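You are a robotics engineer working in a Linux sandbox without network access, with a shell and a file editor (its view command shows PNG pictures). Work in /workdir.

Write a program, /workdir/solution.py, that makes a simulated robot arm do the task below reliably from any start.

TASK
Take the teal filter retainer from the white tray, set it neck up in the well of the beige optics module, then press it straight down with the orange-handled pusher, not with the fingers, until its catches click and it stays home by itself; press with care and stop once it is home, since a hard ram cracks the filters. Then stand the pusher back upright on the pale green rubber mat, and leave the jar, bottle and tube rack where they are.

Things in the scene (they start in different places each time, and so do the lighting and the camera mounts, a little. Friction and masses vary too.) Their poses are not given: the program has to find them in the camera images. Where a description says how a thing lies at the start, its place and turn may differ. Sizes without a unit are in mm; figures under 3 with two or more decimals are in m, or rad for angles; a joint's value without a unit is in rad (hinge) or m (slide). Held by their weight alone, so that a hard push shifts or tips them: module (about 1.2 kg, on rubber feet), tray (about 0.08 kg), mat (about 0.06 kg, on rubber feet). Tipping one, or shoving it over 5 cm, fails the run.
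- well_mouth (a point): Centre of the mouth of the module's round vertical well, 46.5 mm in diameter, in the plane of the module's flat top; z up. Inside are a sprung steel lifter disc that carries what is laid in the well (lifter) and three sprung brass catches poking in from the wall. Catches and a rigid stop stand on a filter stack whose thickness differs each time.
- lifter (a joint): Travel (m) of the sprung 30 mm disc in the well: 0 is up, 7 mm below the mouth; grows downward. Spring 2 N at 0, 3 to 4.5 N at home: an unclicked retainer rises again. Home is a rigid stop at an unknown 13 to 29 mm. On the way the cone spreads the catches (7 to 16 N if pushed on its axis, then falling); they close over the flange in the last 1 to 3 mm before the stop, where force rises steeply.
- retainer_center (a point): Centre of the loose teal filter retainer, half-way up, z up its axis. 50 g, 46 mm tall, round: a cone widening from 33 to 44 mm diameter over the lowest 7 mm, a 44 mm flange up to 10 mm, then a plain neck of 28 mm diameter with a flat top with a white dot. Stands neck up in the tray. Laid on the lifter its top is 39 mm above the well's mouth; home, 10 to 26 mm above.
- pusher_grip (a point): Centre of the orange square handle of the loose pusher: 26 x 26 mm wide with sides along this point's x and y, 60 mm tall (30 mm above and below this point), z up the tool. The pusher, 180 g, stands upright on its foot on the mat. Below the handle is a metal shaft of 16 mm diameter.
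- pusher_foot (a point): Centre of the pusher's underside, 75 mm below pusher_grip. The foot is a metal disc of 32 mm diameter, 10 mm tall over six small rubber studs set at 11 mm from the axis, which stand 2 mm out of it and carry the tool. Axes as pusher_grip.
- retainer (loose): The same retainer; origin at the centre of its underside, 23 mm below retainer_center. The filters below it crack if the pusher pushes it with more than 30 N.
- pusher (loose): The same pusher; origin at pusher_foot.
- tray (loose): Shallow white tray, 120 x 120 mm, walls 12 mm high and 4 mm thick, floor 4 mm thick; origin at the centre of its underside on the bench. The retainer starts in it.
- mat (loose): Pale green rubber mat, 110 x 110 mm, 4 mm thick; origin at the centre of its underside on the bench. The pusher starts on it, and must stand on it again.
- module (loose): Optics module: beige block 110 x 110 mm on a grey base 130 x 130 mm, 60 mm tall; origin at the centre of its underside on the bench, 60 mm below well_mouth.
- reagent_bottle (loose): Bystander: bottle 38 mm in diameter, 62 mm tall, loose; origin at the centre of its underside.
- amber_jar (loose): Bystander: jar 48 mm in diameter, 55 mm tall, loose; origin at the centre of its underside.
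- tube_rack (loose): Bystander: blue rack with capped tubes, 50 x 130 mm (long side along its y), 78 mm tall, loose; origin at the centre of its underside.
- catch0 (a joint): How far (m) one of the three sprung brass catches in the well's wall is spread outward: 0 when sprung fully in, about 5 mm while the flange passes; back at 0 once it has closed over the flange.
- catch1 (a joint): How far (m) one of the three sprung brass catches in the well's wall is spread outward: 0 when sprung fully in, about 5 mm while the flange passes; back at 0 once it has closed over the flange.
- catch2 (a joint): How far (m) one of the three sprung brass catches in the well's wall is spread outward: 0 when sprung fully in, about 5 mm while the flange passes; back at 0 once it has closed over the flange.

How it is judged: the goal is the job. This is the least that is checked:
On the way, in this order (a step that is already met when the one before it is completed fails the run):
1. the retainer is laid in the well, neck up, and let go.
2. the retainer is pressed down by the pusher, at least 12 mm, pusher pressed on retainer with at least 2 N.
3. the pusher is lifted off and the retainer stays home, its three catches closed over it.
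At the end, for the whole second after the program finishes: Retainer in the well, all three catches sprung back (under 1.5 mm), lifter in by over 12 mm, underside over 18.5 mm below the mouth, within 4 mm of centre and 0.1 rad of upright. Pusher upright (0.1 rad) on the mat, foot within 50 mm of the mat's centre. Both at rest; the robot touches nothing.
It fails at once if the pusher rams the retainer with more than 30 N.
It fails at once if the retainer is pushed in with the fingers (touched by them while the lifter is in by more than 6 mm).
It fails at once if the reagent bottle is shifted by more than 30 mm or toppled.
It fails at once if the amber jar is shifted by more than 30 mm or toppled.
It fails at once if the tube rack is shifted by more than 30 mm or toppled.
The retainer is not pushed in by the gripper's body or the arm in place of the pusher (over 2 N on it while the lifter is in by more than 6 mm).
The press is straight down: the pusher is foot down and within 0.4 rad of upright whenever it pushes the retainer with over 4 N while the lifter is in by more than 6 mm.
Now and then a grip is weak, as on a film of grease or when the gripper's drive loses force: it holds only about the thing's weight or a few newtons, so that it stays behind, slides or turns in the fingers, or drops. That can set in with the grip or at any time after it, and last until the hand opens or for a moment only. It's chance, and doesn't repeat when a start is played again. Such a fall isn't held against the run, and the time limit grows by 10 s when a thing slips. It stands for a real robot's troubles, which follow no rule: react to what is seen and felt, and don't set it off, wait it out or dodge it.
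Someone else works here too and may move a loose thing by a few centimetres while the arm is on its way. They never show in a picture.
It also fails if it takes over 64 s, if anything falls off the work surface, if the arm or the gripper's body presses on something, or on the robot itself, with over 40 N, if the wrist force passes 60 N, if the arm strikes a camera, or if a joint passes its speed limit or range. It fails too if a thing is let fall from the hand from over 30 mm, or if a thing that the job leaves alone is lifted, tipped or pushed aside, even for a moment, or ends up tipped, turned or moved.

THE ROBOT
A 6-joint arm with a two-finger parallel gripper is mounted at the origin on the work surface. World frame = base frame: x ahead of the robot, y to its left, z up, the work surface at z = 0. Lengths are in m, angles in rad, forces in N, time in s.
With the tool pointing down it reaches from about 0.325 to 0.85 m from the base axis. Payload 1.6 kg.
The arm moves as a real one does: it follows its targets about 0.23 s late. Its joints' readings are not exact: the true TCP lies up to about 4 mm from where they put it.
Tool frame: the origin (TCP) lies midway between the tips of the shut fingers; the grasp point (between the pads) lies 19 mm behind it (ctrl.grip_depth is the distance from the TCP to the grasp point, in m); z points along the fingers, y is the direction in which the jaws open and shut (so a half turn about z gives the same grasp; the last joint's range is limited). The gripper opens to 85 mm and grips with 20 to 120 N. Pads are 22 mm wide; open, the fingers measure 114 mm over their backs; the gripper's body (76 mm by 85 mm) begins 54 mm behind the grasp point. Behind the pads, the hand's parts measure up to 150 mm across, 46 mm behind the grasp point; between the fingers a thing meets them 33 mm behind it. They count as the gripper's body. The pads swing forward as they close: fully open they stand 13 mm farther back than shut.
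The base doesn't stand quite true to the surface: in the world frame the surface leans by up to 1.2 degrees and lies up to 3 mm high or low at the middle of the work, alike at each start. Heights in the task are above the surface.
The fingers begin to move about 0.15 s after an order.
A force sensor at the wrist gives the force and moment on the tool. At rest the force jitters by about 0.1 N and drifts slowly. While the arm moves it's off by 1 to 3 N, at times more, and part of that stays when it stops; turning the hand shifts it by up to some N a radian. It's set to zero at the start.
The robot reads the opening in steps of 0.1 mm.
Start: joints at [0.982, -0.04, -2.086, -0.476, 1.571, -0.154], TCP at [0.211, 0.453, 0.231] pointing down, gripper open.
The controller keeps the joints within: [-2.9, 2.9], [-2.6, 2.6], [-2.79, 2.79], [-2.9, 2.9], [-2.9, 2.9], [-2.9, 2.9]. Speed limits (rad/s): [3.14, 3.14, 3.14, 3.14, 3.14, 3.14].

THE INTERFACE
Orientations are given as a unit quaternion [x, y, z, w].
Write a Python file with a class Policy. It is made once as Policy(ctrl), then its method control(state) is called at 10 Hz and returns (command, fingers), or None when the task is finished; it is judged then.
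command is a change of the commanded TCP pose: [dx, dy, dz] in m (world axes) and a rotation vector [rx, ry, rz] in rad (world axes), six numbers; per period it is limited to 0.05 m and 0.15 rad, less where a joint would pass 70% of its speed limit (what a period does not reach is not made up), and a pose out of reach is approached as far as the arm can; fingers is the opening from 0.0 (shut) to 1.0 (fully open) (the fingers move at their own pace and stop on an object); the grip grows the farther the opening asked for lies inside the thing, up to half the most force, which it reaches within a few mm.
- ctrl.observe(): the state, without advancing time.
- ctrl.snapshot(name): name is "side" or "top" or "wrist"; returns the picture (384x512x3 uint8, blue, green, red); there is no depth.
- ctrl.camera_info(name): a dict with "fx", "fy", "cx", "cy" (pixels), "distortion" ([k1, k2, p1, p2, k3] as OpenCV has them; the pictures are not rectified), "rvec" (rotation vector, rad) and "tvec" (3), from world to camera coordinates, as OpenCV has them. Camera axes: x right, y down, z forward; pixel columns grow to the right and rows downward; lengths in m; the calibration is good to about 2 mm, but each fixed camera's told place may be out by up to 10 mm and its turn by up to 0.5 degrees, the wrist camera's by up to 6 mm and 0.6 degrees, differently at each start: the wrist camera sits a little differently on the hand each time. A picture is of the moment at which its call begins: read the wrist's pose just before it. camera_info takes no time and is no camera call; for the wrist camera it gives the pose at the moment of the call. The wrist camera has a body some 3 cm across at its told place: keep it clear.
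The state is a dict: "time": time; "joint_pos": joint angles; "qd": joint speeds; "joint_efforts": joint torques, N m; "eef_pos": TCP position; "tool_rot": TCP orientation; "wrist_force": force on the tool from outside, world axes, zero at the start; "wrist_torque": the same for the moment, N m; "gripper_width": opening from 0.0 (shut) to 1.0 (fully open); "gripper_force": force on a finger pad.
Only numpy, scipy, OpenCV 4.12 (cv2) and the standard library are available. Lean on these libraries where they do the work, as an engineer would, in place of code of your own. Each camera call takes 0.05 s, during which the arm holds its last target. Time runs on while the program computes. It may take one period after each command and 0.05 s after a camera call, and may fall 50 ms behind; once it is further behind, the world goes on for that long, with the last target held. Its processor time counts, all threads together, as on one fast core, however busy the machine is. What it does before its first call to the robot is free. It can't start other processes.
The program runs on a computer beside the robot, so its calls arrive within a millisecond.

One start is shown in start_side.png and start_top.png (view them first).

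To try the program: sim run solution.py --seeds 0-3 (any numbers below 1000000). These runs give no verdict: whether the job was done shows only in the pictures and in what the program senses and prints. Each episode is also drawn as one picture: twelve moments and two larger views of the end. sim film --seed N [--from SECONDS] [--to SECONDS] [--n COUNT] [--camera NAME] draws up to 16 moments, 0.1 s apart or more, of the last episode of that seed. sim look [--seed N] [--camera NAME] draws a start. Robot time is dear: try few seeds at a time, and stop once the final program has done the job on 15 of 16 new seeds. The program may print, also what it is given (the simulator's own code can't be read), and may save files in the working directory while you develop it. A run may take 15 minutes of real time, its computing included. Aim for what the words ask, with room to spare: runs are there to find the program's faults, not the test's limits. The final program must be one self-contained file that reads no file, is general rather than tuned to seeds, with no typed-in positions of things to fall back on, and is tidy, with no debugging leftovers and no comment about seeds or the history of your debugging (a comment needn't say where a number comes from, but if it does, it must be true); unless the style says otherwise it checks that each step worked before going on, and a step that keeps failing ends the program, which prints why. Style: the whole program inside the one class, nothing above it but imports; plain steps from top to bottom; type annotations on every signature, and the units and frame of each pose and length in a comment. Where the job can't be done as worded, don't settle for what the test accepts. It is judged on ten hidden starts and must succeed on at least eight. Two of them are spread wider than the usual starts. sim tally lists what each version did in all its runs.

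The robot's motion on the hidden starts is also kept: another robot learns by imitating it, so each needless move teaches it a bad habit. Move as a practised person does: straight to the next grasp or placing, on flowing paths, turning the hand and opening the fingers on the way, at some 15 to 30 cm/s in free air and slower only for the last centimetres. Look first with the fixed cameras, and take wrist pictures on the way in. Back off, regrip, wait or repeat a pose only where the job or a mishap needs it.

View /workdir/start_side.png

View /workdir/start_top.png

```bash
cd /workdir; ls -la; sim --help; sim run --help; sim look --help; sim film --help; nproc; python3 -c "import scipy,cv2,numpy;print(scipy.__version__,cv2.__version__,numpy.__version__)"
```

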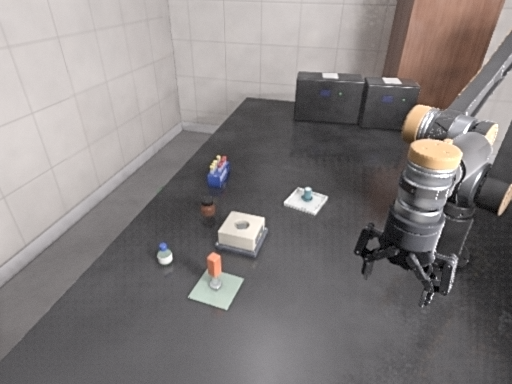

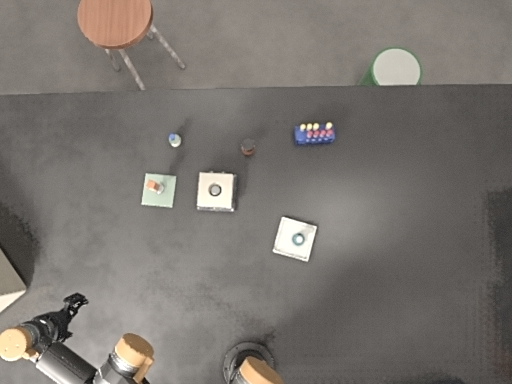

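```text
total 508
drwxr-xr-x  3 agent agent   4096 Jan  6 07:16 .
drwxr-xr-x 23 root  root    4096 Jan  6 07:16 ..
drwxr-xr-x  2 agent agent   4096 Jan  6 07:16 pics
-rw-r--r--  1 agent agent 259462 Jan  1  1970 start_side.png
-rw-r--r--  1 agent agent 244722 Jan  1  1970 start_top.png
usage: sim [-h] {run,look,film,tally} ...

positional arguments:
  {run,look,film,tally}

options:
  -h, --help            show this help message and exit
usage: sim run [-h] [--seeds SEEDS] [--film] program

positional arguments:
  program

options:
  -h, --help     show this help message and exit
  --seeds SEEDS
  --film
usage: sim look [-h] [--seed SEED] [--camera CAMERA]

options:
  -h, --help       show this help message and exit
  --seed SEED
  --camera CAMERA
usage: sim film [-h] [--seed SEED] [--from START] [--to STOP] [--n N]
                [--camera CAMERA]

options:
  -h, --help       show this help message and exit
  --seed SEED
  --from START
  --to STOP
  --n N
  --camera CAMERA
4
1.16.1 4.12.0 2.3.5
```

```bash
cd /workdir; mkdir -p dev; cat > dev/probe.py <<'E'
import numpy as np, cv2, pickle, os, time
class Policy:
    def __init__(s, ctrl):
        s.c=ctrl
        d={}
        d['state']=ctrl.observe()
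        for n in ('side','top','wrist'):
            d[n+'_info']=ctrl.camera_info(n); d[n]=ctrl.snapshot(n)
        print({k:v for k,v in d.items() if k.endswith('info') or k=='state'}, ctrl.grip_depth, [a for a in dir(ctrl) if not a.startswith('_')])
        i=0
        while os.path.exists(f'/workdir/dev/start{i}.pkl'): i+=1
        pickle.dump(d,open(f'/workdir/dev/start{i}.pkl','wb'))
    def control(s,state): return None
E
time sim run dev/probe.py --seeds 0-1; sim look --seed 2 --camera top; ls pics dev
```

```text
seed 0: ran (1.45 s)
  peaks (forces smoothed over 0.04 s; joint_speed as a share of its limit): {'wrist_N': 0.02, 'joint_speed': 0.0}
  printed:
    {'state': {'time': 0.0, 'joint_pos': array([ 0.98103643, -0.03977545, -2.08635702, -0.47338361,  1.57103177,
           -0.15380655]), 'qd': array([ 4.74244717e-04, -5.11143542e-04, -3.84117614e-04, -1.40894097e-04,
           -6.31924630e-04,  3.07390364e-05]), 'joint_efforts': array([ 2.21688743e-01, -2.02983579e+01,  1.95526112e+01, -4.29173749e+00,
            5.83196472e-03,  4.46585092e-03]), 'eef_pos': array([0.21078959, 0.45280747, 0.23079262]), 'tool_rot': array([ 8.43289082e-01,  5.37458900e-01, -1.14687378e-03,  3.74839522e-04]), 'wrist_force': array([0., 0., 0.]), 'wrist_torque': array([-2.85252440e-05, -4.01359296e-04,  2.42786412e-04]), 'gripper_force': 0.0, 'gripper_width': 1.000304449648712}, 'side_info': {'fx': 342.0975469262926, 'fy': 342.0975469262926, 'cx': 257.66758863964355, 'cy': 192.93922918208816, 'distortion': array([0.01363483, 0.        , 0.        , 0.        , 0.        ]), 'rvec': array([ 0.28822485, -2.64566601,  1.41824053]), 'tvec': array([0.55001116, 0.1450464 , 1.03854916])}, 'top_info': {'fx': 346.4652492561152, 'fy': 346.4652492561152, 'cx': 253.19082067990078, 'cy': 191.90534073572627, 'distortion': array([-0.032812,  0.      ,  0.      ,  0.      ,  0.      ]), 'rvec': array([ 2.13518373, -2.11989414,  0.16568071]), 'tvec': array([-0.05598016,  0.57822678,  1.1329179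 ])}, 'wrist_info': {'fx': 303.4275450074901, 'fy': 303.4275450074901, 'cx': 256.382090141526, 'cy': 191.79651318488212, 'distortion': array([-0.02015557,  0.        ,  0.        ,  0.        ,  0.        ]), 'rvec': array([-2.74623689,  0.60582501,  0.10350965]), 'tvec': array([-0.02306893,  0.43031792,  0.54537852])}} 0.0187 ['IKError', 'camera_info', 'grip_depth', 'observe', 'snapshot']
seed 1: ran (1.45 s)
  peaks (forces smoothed over 0.04 s; joint_speed as a share of its limit): {'wrist_N': 0.02, 'joint_speed': 0.0}
  printed:
    {'state': {'time': 0.0, 'joint_pos': array([ 0.9810395 , -0.03977264, -2.0863613 , -0.47338666,  1.57103264,
           -0.15379844]), 'qd': array([-1.18755555e-04, -9.31197082e-05, -2.57640879e-04,  1.80311525e-04,
            1.01821002e-03,  7.78969199e-04]), 'joint_efforts': array([ 2.24095056e-01, -2.03129089e+01,  1.95581033e+01, -4.29008958e+00,
            1.80939993e-02,  1.03606592e-02]), 'eef_pos': array([0.21078749, 0.45280741, 0.23078968]), 'tool_rot': array([ 8.43290436e-01,  5.37456771e-01, -1.14889287e-03,  3.75260104e-04]), 'wrist_force': array([0., 0., 0.]), 'wrist_torque': array([0.00465198, 0.00310114, 0.00175292]), 'gripper_force': 0.0, 'gripper_width': 1.000304449648712}, 'side_info': {'fx': 342.0975469262926, 'fy': 342.0975469262926, 'cx': 257.66758863964355, 'cy': 192.93922918208816, 'distortion': array([0.01363483, 0.        , 0.        , 0.        , 0.        ]), 'rvec': array([ 0.24647839, -2.65623287,  1.44004837]), 'tvec': array([0.53878235, 0.14629066, 1.04503966])}, 'top_info': {'fx': 346.4652492561152, 'fy': 346.4652492561152, 'cx': 253.19082067990078, 'cy': 191.90534073572627, 'distortion': array([-0.032812,  0.      ,  0.      ,  0.      ,  0.      ]), 'rvec': array([ 2.15141739, -2.11925615,  0.19674381]), 'tvec': array([-0.06446285,  0.57467354,  1.1087517 ])}, 'wrist_info': {'fx': 303.4275450074901, 'fy': 303.4275450074901, 'cx': 256.382090141526, 'cy': 191.79651318488212, 'distortion': array([-0.02015557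,  0.        ,  0.        ,  0.        ,  0.        ]), 'rvec': array([-2.74623689,  0.60582501,  0.10350965]), 'tvec': array([-0.02307009,  0.43031697,  0.54538175])}} 0.0187 ['IKError', 'camera_info', 'grip_depth', 'observe', 'snapshot']
2 run
picture: /workdir/pics/look_1.png
dev:
probe.py
start0.pkl
start1.pkl

pics:
look_1.png

real	0m6.482s
user	0m0.036s
sys	0m0.014s
```

```bash
cd /workdir; for s in 3 4 5 6 7 8 9 10 11 12 13; do sim look --seed $s --camera top >/dev/null; done; ls pics; cat > dev/v.py <<'E'
import pickle,cv2,numpy as np
from scipy.spatial.transform import Rotation as R
np.set_printoptions(precision=4,suppress=True)
for i in (0,1):
    d=pickle.load(open(f'dev/start{i}.pkl','rb'))
    for n in('side','top','wrist'):
        c=d[n+'_info'];Rm=R.from_rotvec(c['rvec']).as_matrix();p=-Rm.T@c['tvec'];print(n,p,Rm[2])
    Rt=R.from_quat(d['state']['tool_rot']).as_matrix()
    print(Rt); print(Rt.T@(p-d['state']['eef_pos'])); print(Rt.T@Rm.T)
ims=[np.hstack([pickle.load(open(f'dev/start{i}.pkl','rb'))[n] for n in('side','top','wrist')]) for i in(0,1)]
cv2.imwrite('dev/a.png',np.vstack(ims))
L=[cv2.resize(cv2.imread(f'pics/look_{i}.png'),(512,384)) for i in range(1,13)]
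cv2.imwrite('dev/b.png',np.vstack([np.hstack(L[i*3:i*3+3]) for i in range(4)]))
E
python3 dev/v.py; sim tally
```

View /workdir/dev/a.png

View /workdir/dev/b.png

```text
look_1.png
look_10.png
look_11.png
look_12.png
look_2.png
look_3.png
look_4.png
look_5.png
look_6.png
look_7.png
look_8.png
look_9.png
side [0.3438 0.887  0.7051] [ 0.1998 -0.8099 -0.5515]
top [ 0.3807 -0.0678  1.213 ] [ 0.1676  0.0136 -0.9858]
wrist [0.2677 0.5217 0.3733] [-0.1391 -0.2984 -0.9442]
[[ 0.4223  0.9065 -0.0015]
 [ 0.9065 -0.4223 -0.0019]
 [-0.0023 -0.0006 -1.    ]]
[ 0.0861  0.0224 -0.1427]
[[ 0.0016 -0.945  -0.327 ]
 [ 1.      0.0015  0.0005]
 [ 0.     -0.327   0.945 ]]
side [0.3605 0.8841 0.7016] [ 0.1733 -0.821  -0.544 ]
top [ 0.3754 -0.0454  1.1919] [ 0.1727 -0.009  -0.9849]
wrist [0.2677 0.5217 0.3733] [-0.1391 -0.2984 -0.9442]
[[ 0.4223  0.9065 -0.0015]
 [ 0.9065 -0.4223 -0.0019]
 [-0.0023 -0.0006 -1.    ]]
[ 0.0861  0.0224 -0.1427]
[[ 0.0016 -0.945  -0.327 ]
 [ 1.      0.0015  0.0005]
 [ 0.     -0.327   0.945 ]]
version 1, dev/probe.py: 2 runs, on seeds 0-1; peak wrist force 0 N, highest fall 0 mm, largest shift of a thing to be left alone 0 mm
The program as it stands hasn't run.
```

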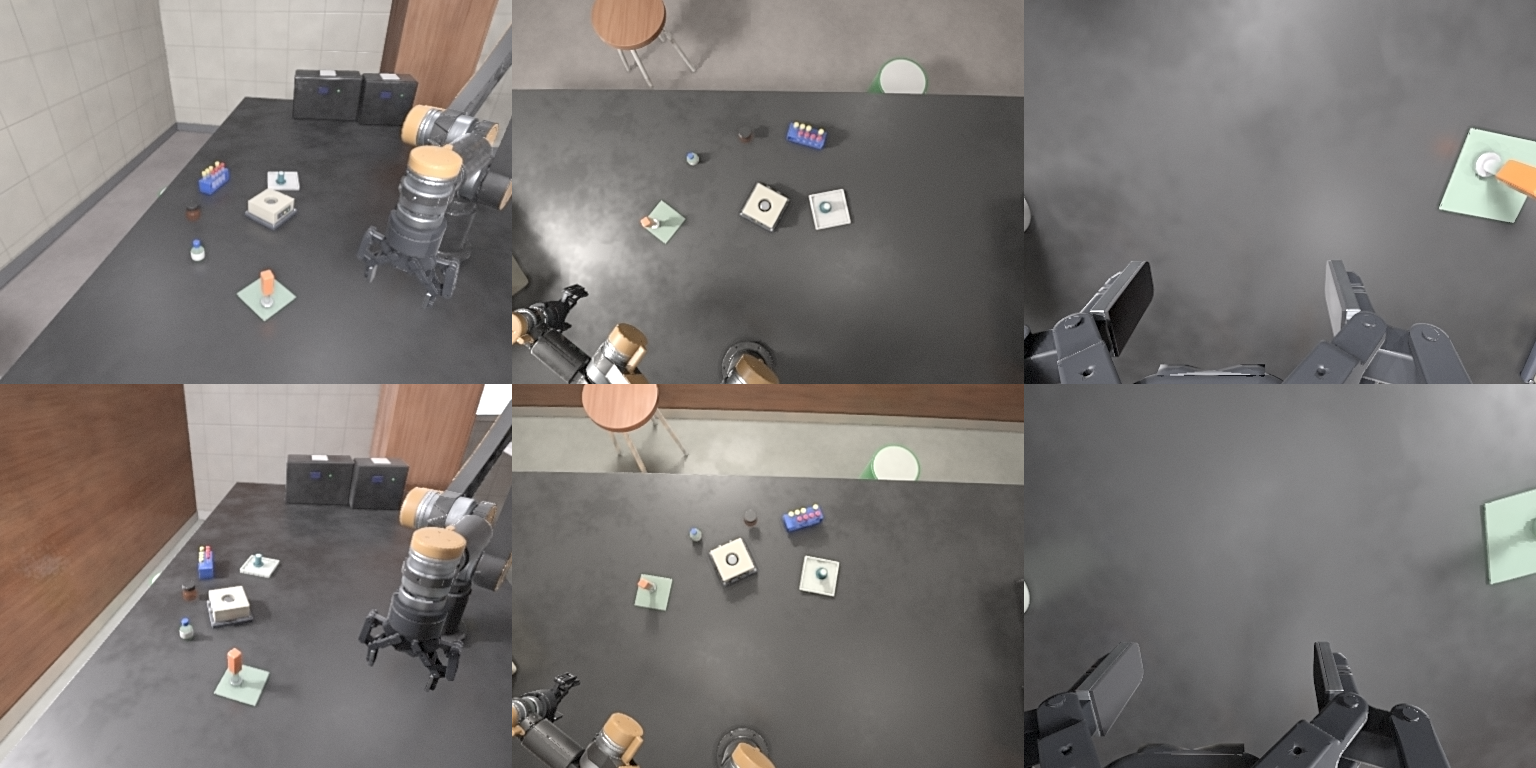

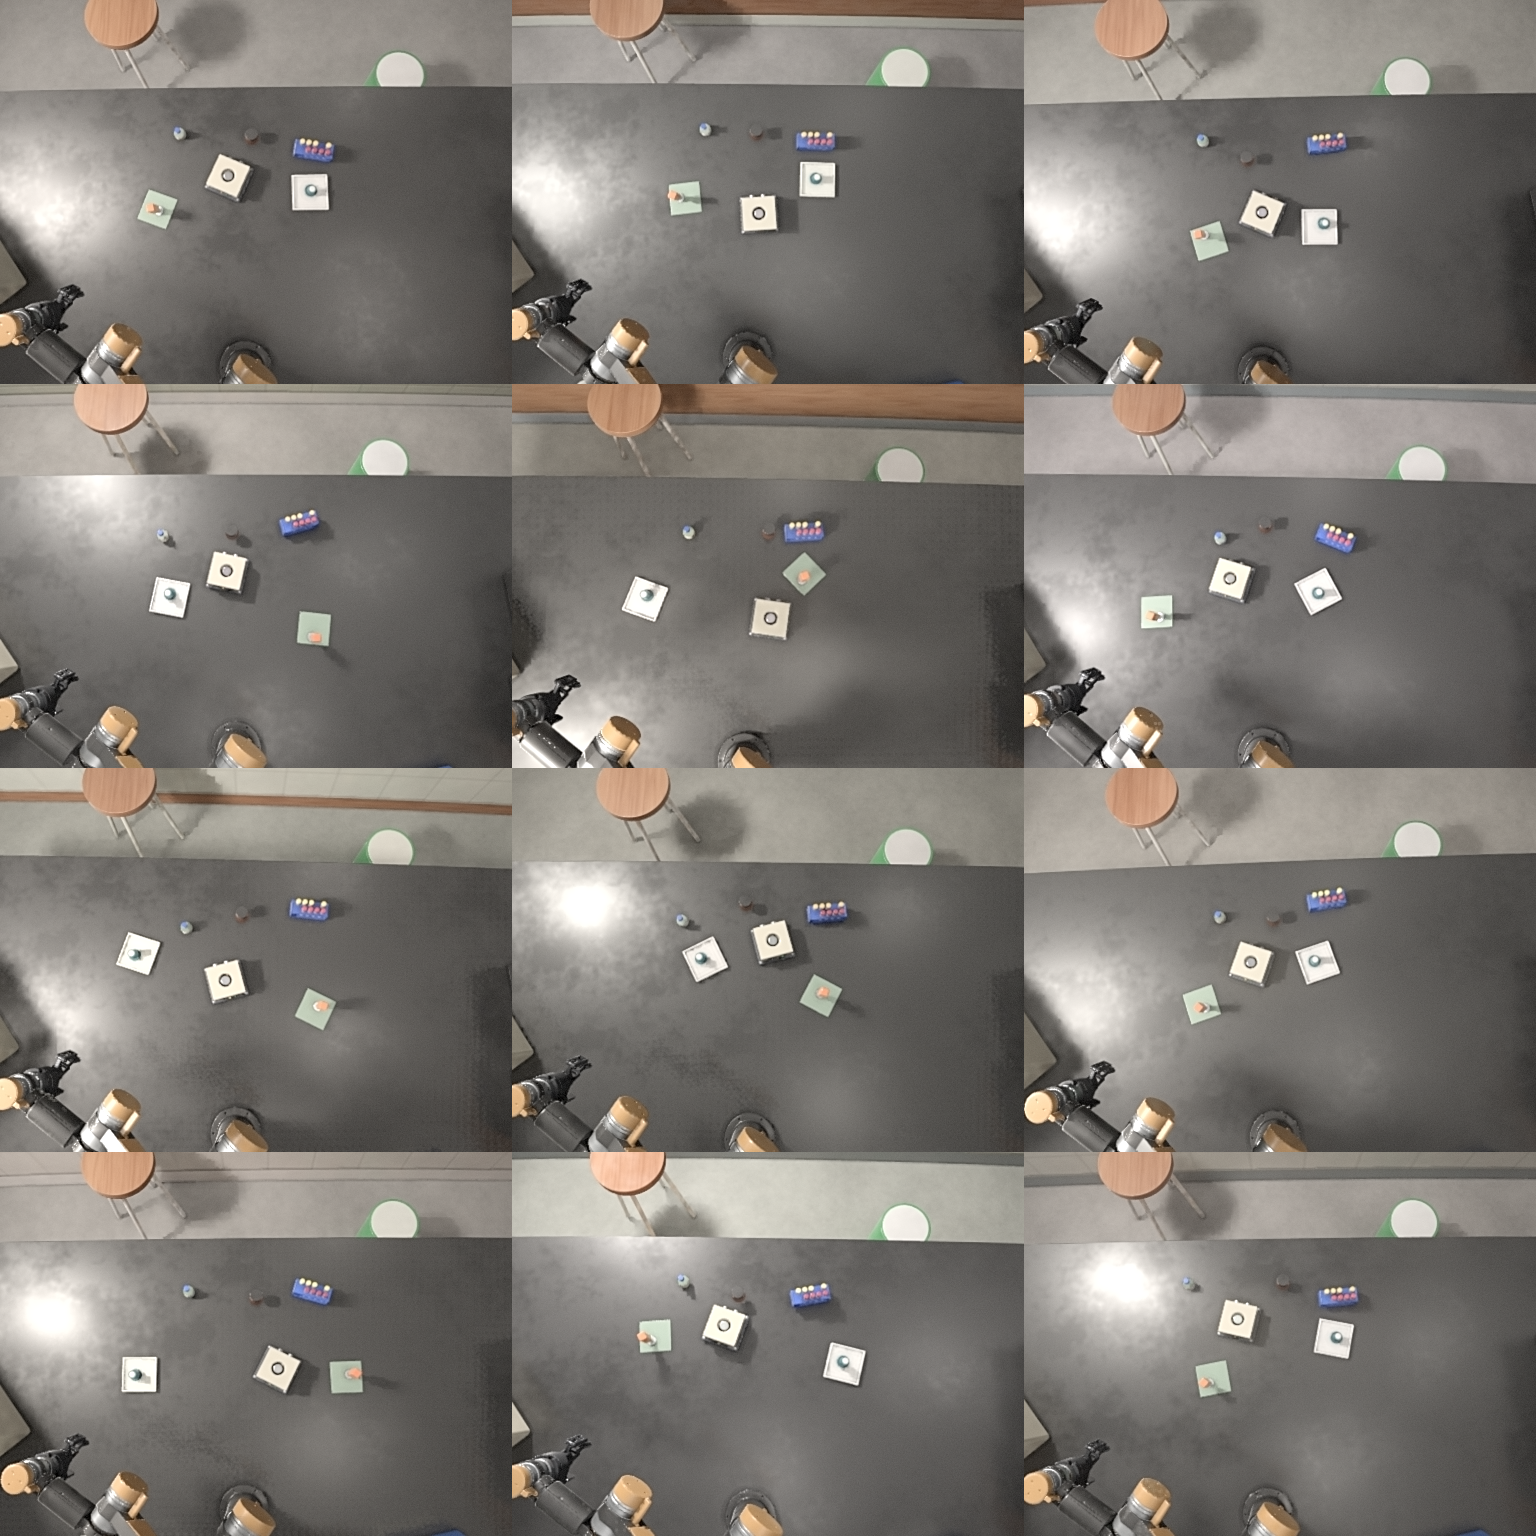

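```bash
cd /workdir; cat > dev/v2.py <<'E'
import cv2,numpy as np
L=[cv2.imread(f'pics/look_{i}.png') for i in (1,5,8,11)]
print(L[0].shape)
L=[cv2.resize(cv2.resize(x,(512,384),interpolation=cv2.INTER_AREA)[110:270,100:370],None,fx=3,fy=3,interpolation=cv2.INTER_NEAREST) for x in L]
cv2.imwrite('dev/a.png',np.vstack([np.hstack(L[:2]),np.hstack(L[2:])]))
E
python3 dev/v2.py
```

View /workdir/dev/a.png

```text
(384, 512, 3)
```

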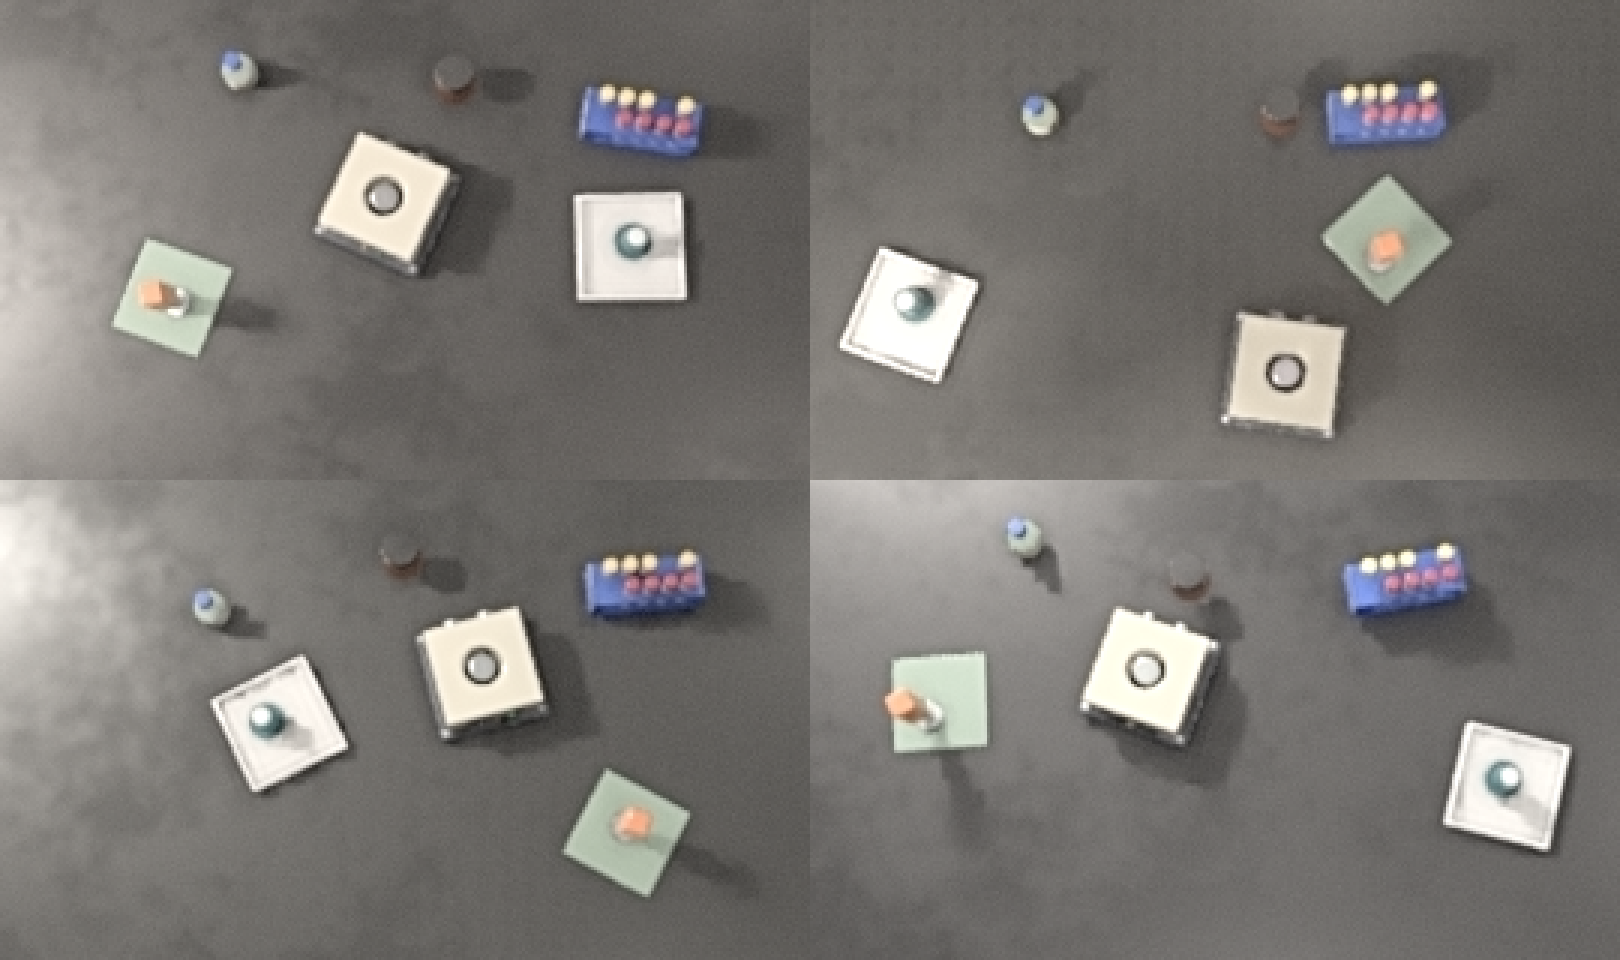

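```bash
cd /workdir; cat > dev/v3.py <<'E'
import cv2,numpy as np
rows=[]
for i in (1,4,5,8,11,12):
    im=cv2.imread(f'pics/look_{i}.png'); 
    h=cv2.cvtColor(cv2.GaussianBlur(im,(3,3),0),cv2.COLOR_BGR2HSV)
    o=np.zeros_like(im)
    o[cv2.inRange(h,(78,50,35),(102,255,255))>0]=(255,255,0)
    o[cv2.inRange(h,(4,90,110),(18,255,255))>0]=(0,128,255)
    o[cv2.inRange(h,(40,22,90),(77,110,255))>0]=(0,200,0)
    o[cv2.inRange(h,(10,18,150),(35,75,255))>0]=(200,230,255)
    rows.append(o)
cv2.imwrite('dev/a.png',np.vstack([np.hstack(rows[:3]),np.hstack(rows[3:])]))
E
python3 dev/v3.py
cat > dev/probe2.py <<'E'
import numpy as np, cv2, pickle, os
from scipy.spatial.transform import Rotation as R
class Policy:
    def __init__(s, ctrl):
        s.c=ctrl; s.log=[]; s.pics=[]; s.g=s.run(); st=ctrl.observe(); s.p=st['eef_pos'].copy(); s.r=R.from_quat(st['tool_rot']); s.f=1.0
    def snap(s,n,tag):
        st=s.c.observe(); i=s.c.camera_info(n); im=s.c.snapshot(n); s.pics.append((tag,n,st,i,im)); return im,i
    def find(s,im,i,lo,hi,z,amin,amax):
        h=cv2.cvtColor(cv2.GaussianBlur(im,(3,3),0),cv2.COLOR_BGR2HSV)
        n,l,st,c=cv2.connectedComponentsWithStats(cv2.morphologyEx(cv2.inRange(h,lo,hi),cv2.MORPH_CLOSE,np.ones((3,3))))
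        K=np.array([[i['fx'],0,i['cx']],[0,i['fy'],i['cy']],[0,0,1]]);Rm=R.from_rotvec(i['rvec']).as_matrix();o=-Rm.T@i['tvec']
        best=None
        for k in range(1,n):
            u=cv2.undistortPoints(c[k].reshape(1,1,2),K,i['distortion']).ravel();d=Rm.T@[*u,1];P=o+d*(z-o[2])/d[2]
            if amin<st[k,4]<amax and .3<P[0]<.72 and abs(P[1])<.45 and (best is None or st[k,4]>best[0]): best=(st[k,4],P)
        return best[1]
    def move(s,p,r,T,tag=None,every=3):
        p0=s.p.copy();r0=s.r;dv=(r*r0.inv()).as_rotvec();n=int(T*10)
        for k in range(1,n+1):
            u=k/n;u=u*u*(3-2*u);q=p0+(p-p0)*u;rr=R.from_rotvec(dv*u)*r0
            c=np.r_[q-s.p,(rr*s.r.inv()).as_rotvec()];s.p=q;s.r=rr
            if tag and k%every==0:s.snap('wrist',tag)
            yield c
    def wait(s,n):
        for _ in range(n): yield np.zeros(6)
    def run(s):
        im,i=s.snap('top','top'); s.snap('side','side'); s.snap('wrist','start')
        ret=s.find(im,i,(78,50,35),(102,255,255),.02,20,300)
        pu=s.find(im,i,(4,90,110),(18,255,255),.095,30,300)
        mod=s.find(im,i,(10,18,150),(35,75,255),.06,600,2000)
        print(ret,pu,mod)
        r=R.from_quat([1,0,0,0]);Z=np.array([0,0,1.])
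        at=lambda p,z:np.array([p[0],p[1],z])
        s.f=.7
        yield from s.move(at(ret,.13),r,2.8,'to_ret',5)
        yield from s.wait(5); im,i=s.snap('wrist','ret_hover')
        ret=s.find(im,i,(78,50,35),(102,255,255),.022,300,9000);print(ret)
        yield from s.move(at(ret,.028),r,1.2,'ret_down')
        yield from s.wait(5); s.snap('wrist','ret_at')
        s.f=.2
        yield from s.wait(10); s.snap('wrist','ret_grip')
        yield from s.move(at(ret,.12),r,1,'ret_up',5)
        yield from s.move(at(mod,.12),r,1.5,'to_mod',5)
        yield from s.wait(5); im,i=s.snap('wrist','mod_hover')
        yield from s.move(at(mod,.095),r,.6)
        yield from s.wait(5); im,i=s.snap('wrist','mod_low')
        yield from s.move(at(mod,.12),r,.6)
        yield from s.move(at(ret,.12),r,1.5)
        yield from s.move(at(ret,.029),r,1.2)
        yield from s.wait(5); s.f=.7
        yield from s.wait(6)
        yield from s.move(at(ret,.19),r,1.2)
        yield from s.move(at(pu,.19),r,2.2,'to_pu',5)
        yield from s.wait(5); s.snap('wrist','pu_hover')
        yield from s.move(at(pu,.13),r,.8)
        yield from s.wait(5); s.snap('wrist','pu_low')
        k=0
        while os.path.exists(f'/workdir/dev/p{k}.pkl'): k+=1
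        pickle.dump((s.log,s.pics),open(f'/workdir/dev/p{k}.pkl','wb'))
    def control(s,state):
        s.log.append((state,s.p.copy(),s.f))
        c=next(s.g,None)
        return None if c is None else (c,s.f)
E
time sim run dev/probe2.py --seeds 0
```

View /workdir/dev/a.png

```text
seed 0: stopped at 0.15 s: the program stopped with an error, or used up its computing time (0.15 s)
  peaks (forces smoothed over 0.04 s; joint_speed as a share of its limit): {'wrist_N': 0.01, 'joint_speed': 0.0}
  printed:
    Traceback (most recent call last):
      File "/workdir/dev/probe2.py", line 62, in control
        c=next(s.g,None)
      File "/workdir/dev/probe2.py", line 28, in run
        ret=s.find(im,i,(78,50,35),(102,255,255),.02,20,300)
      File "/workdir/dev/probe2.py", line 16, in find
        return best[1]
               ~~~~^^^
    TypeError: 'NoneType' object is not subscriptable
1 run

real	0m3.360s
user	0m0.031s
sys	0m0.015s
```

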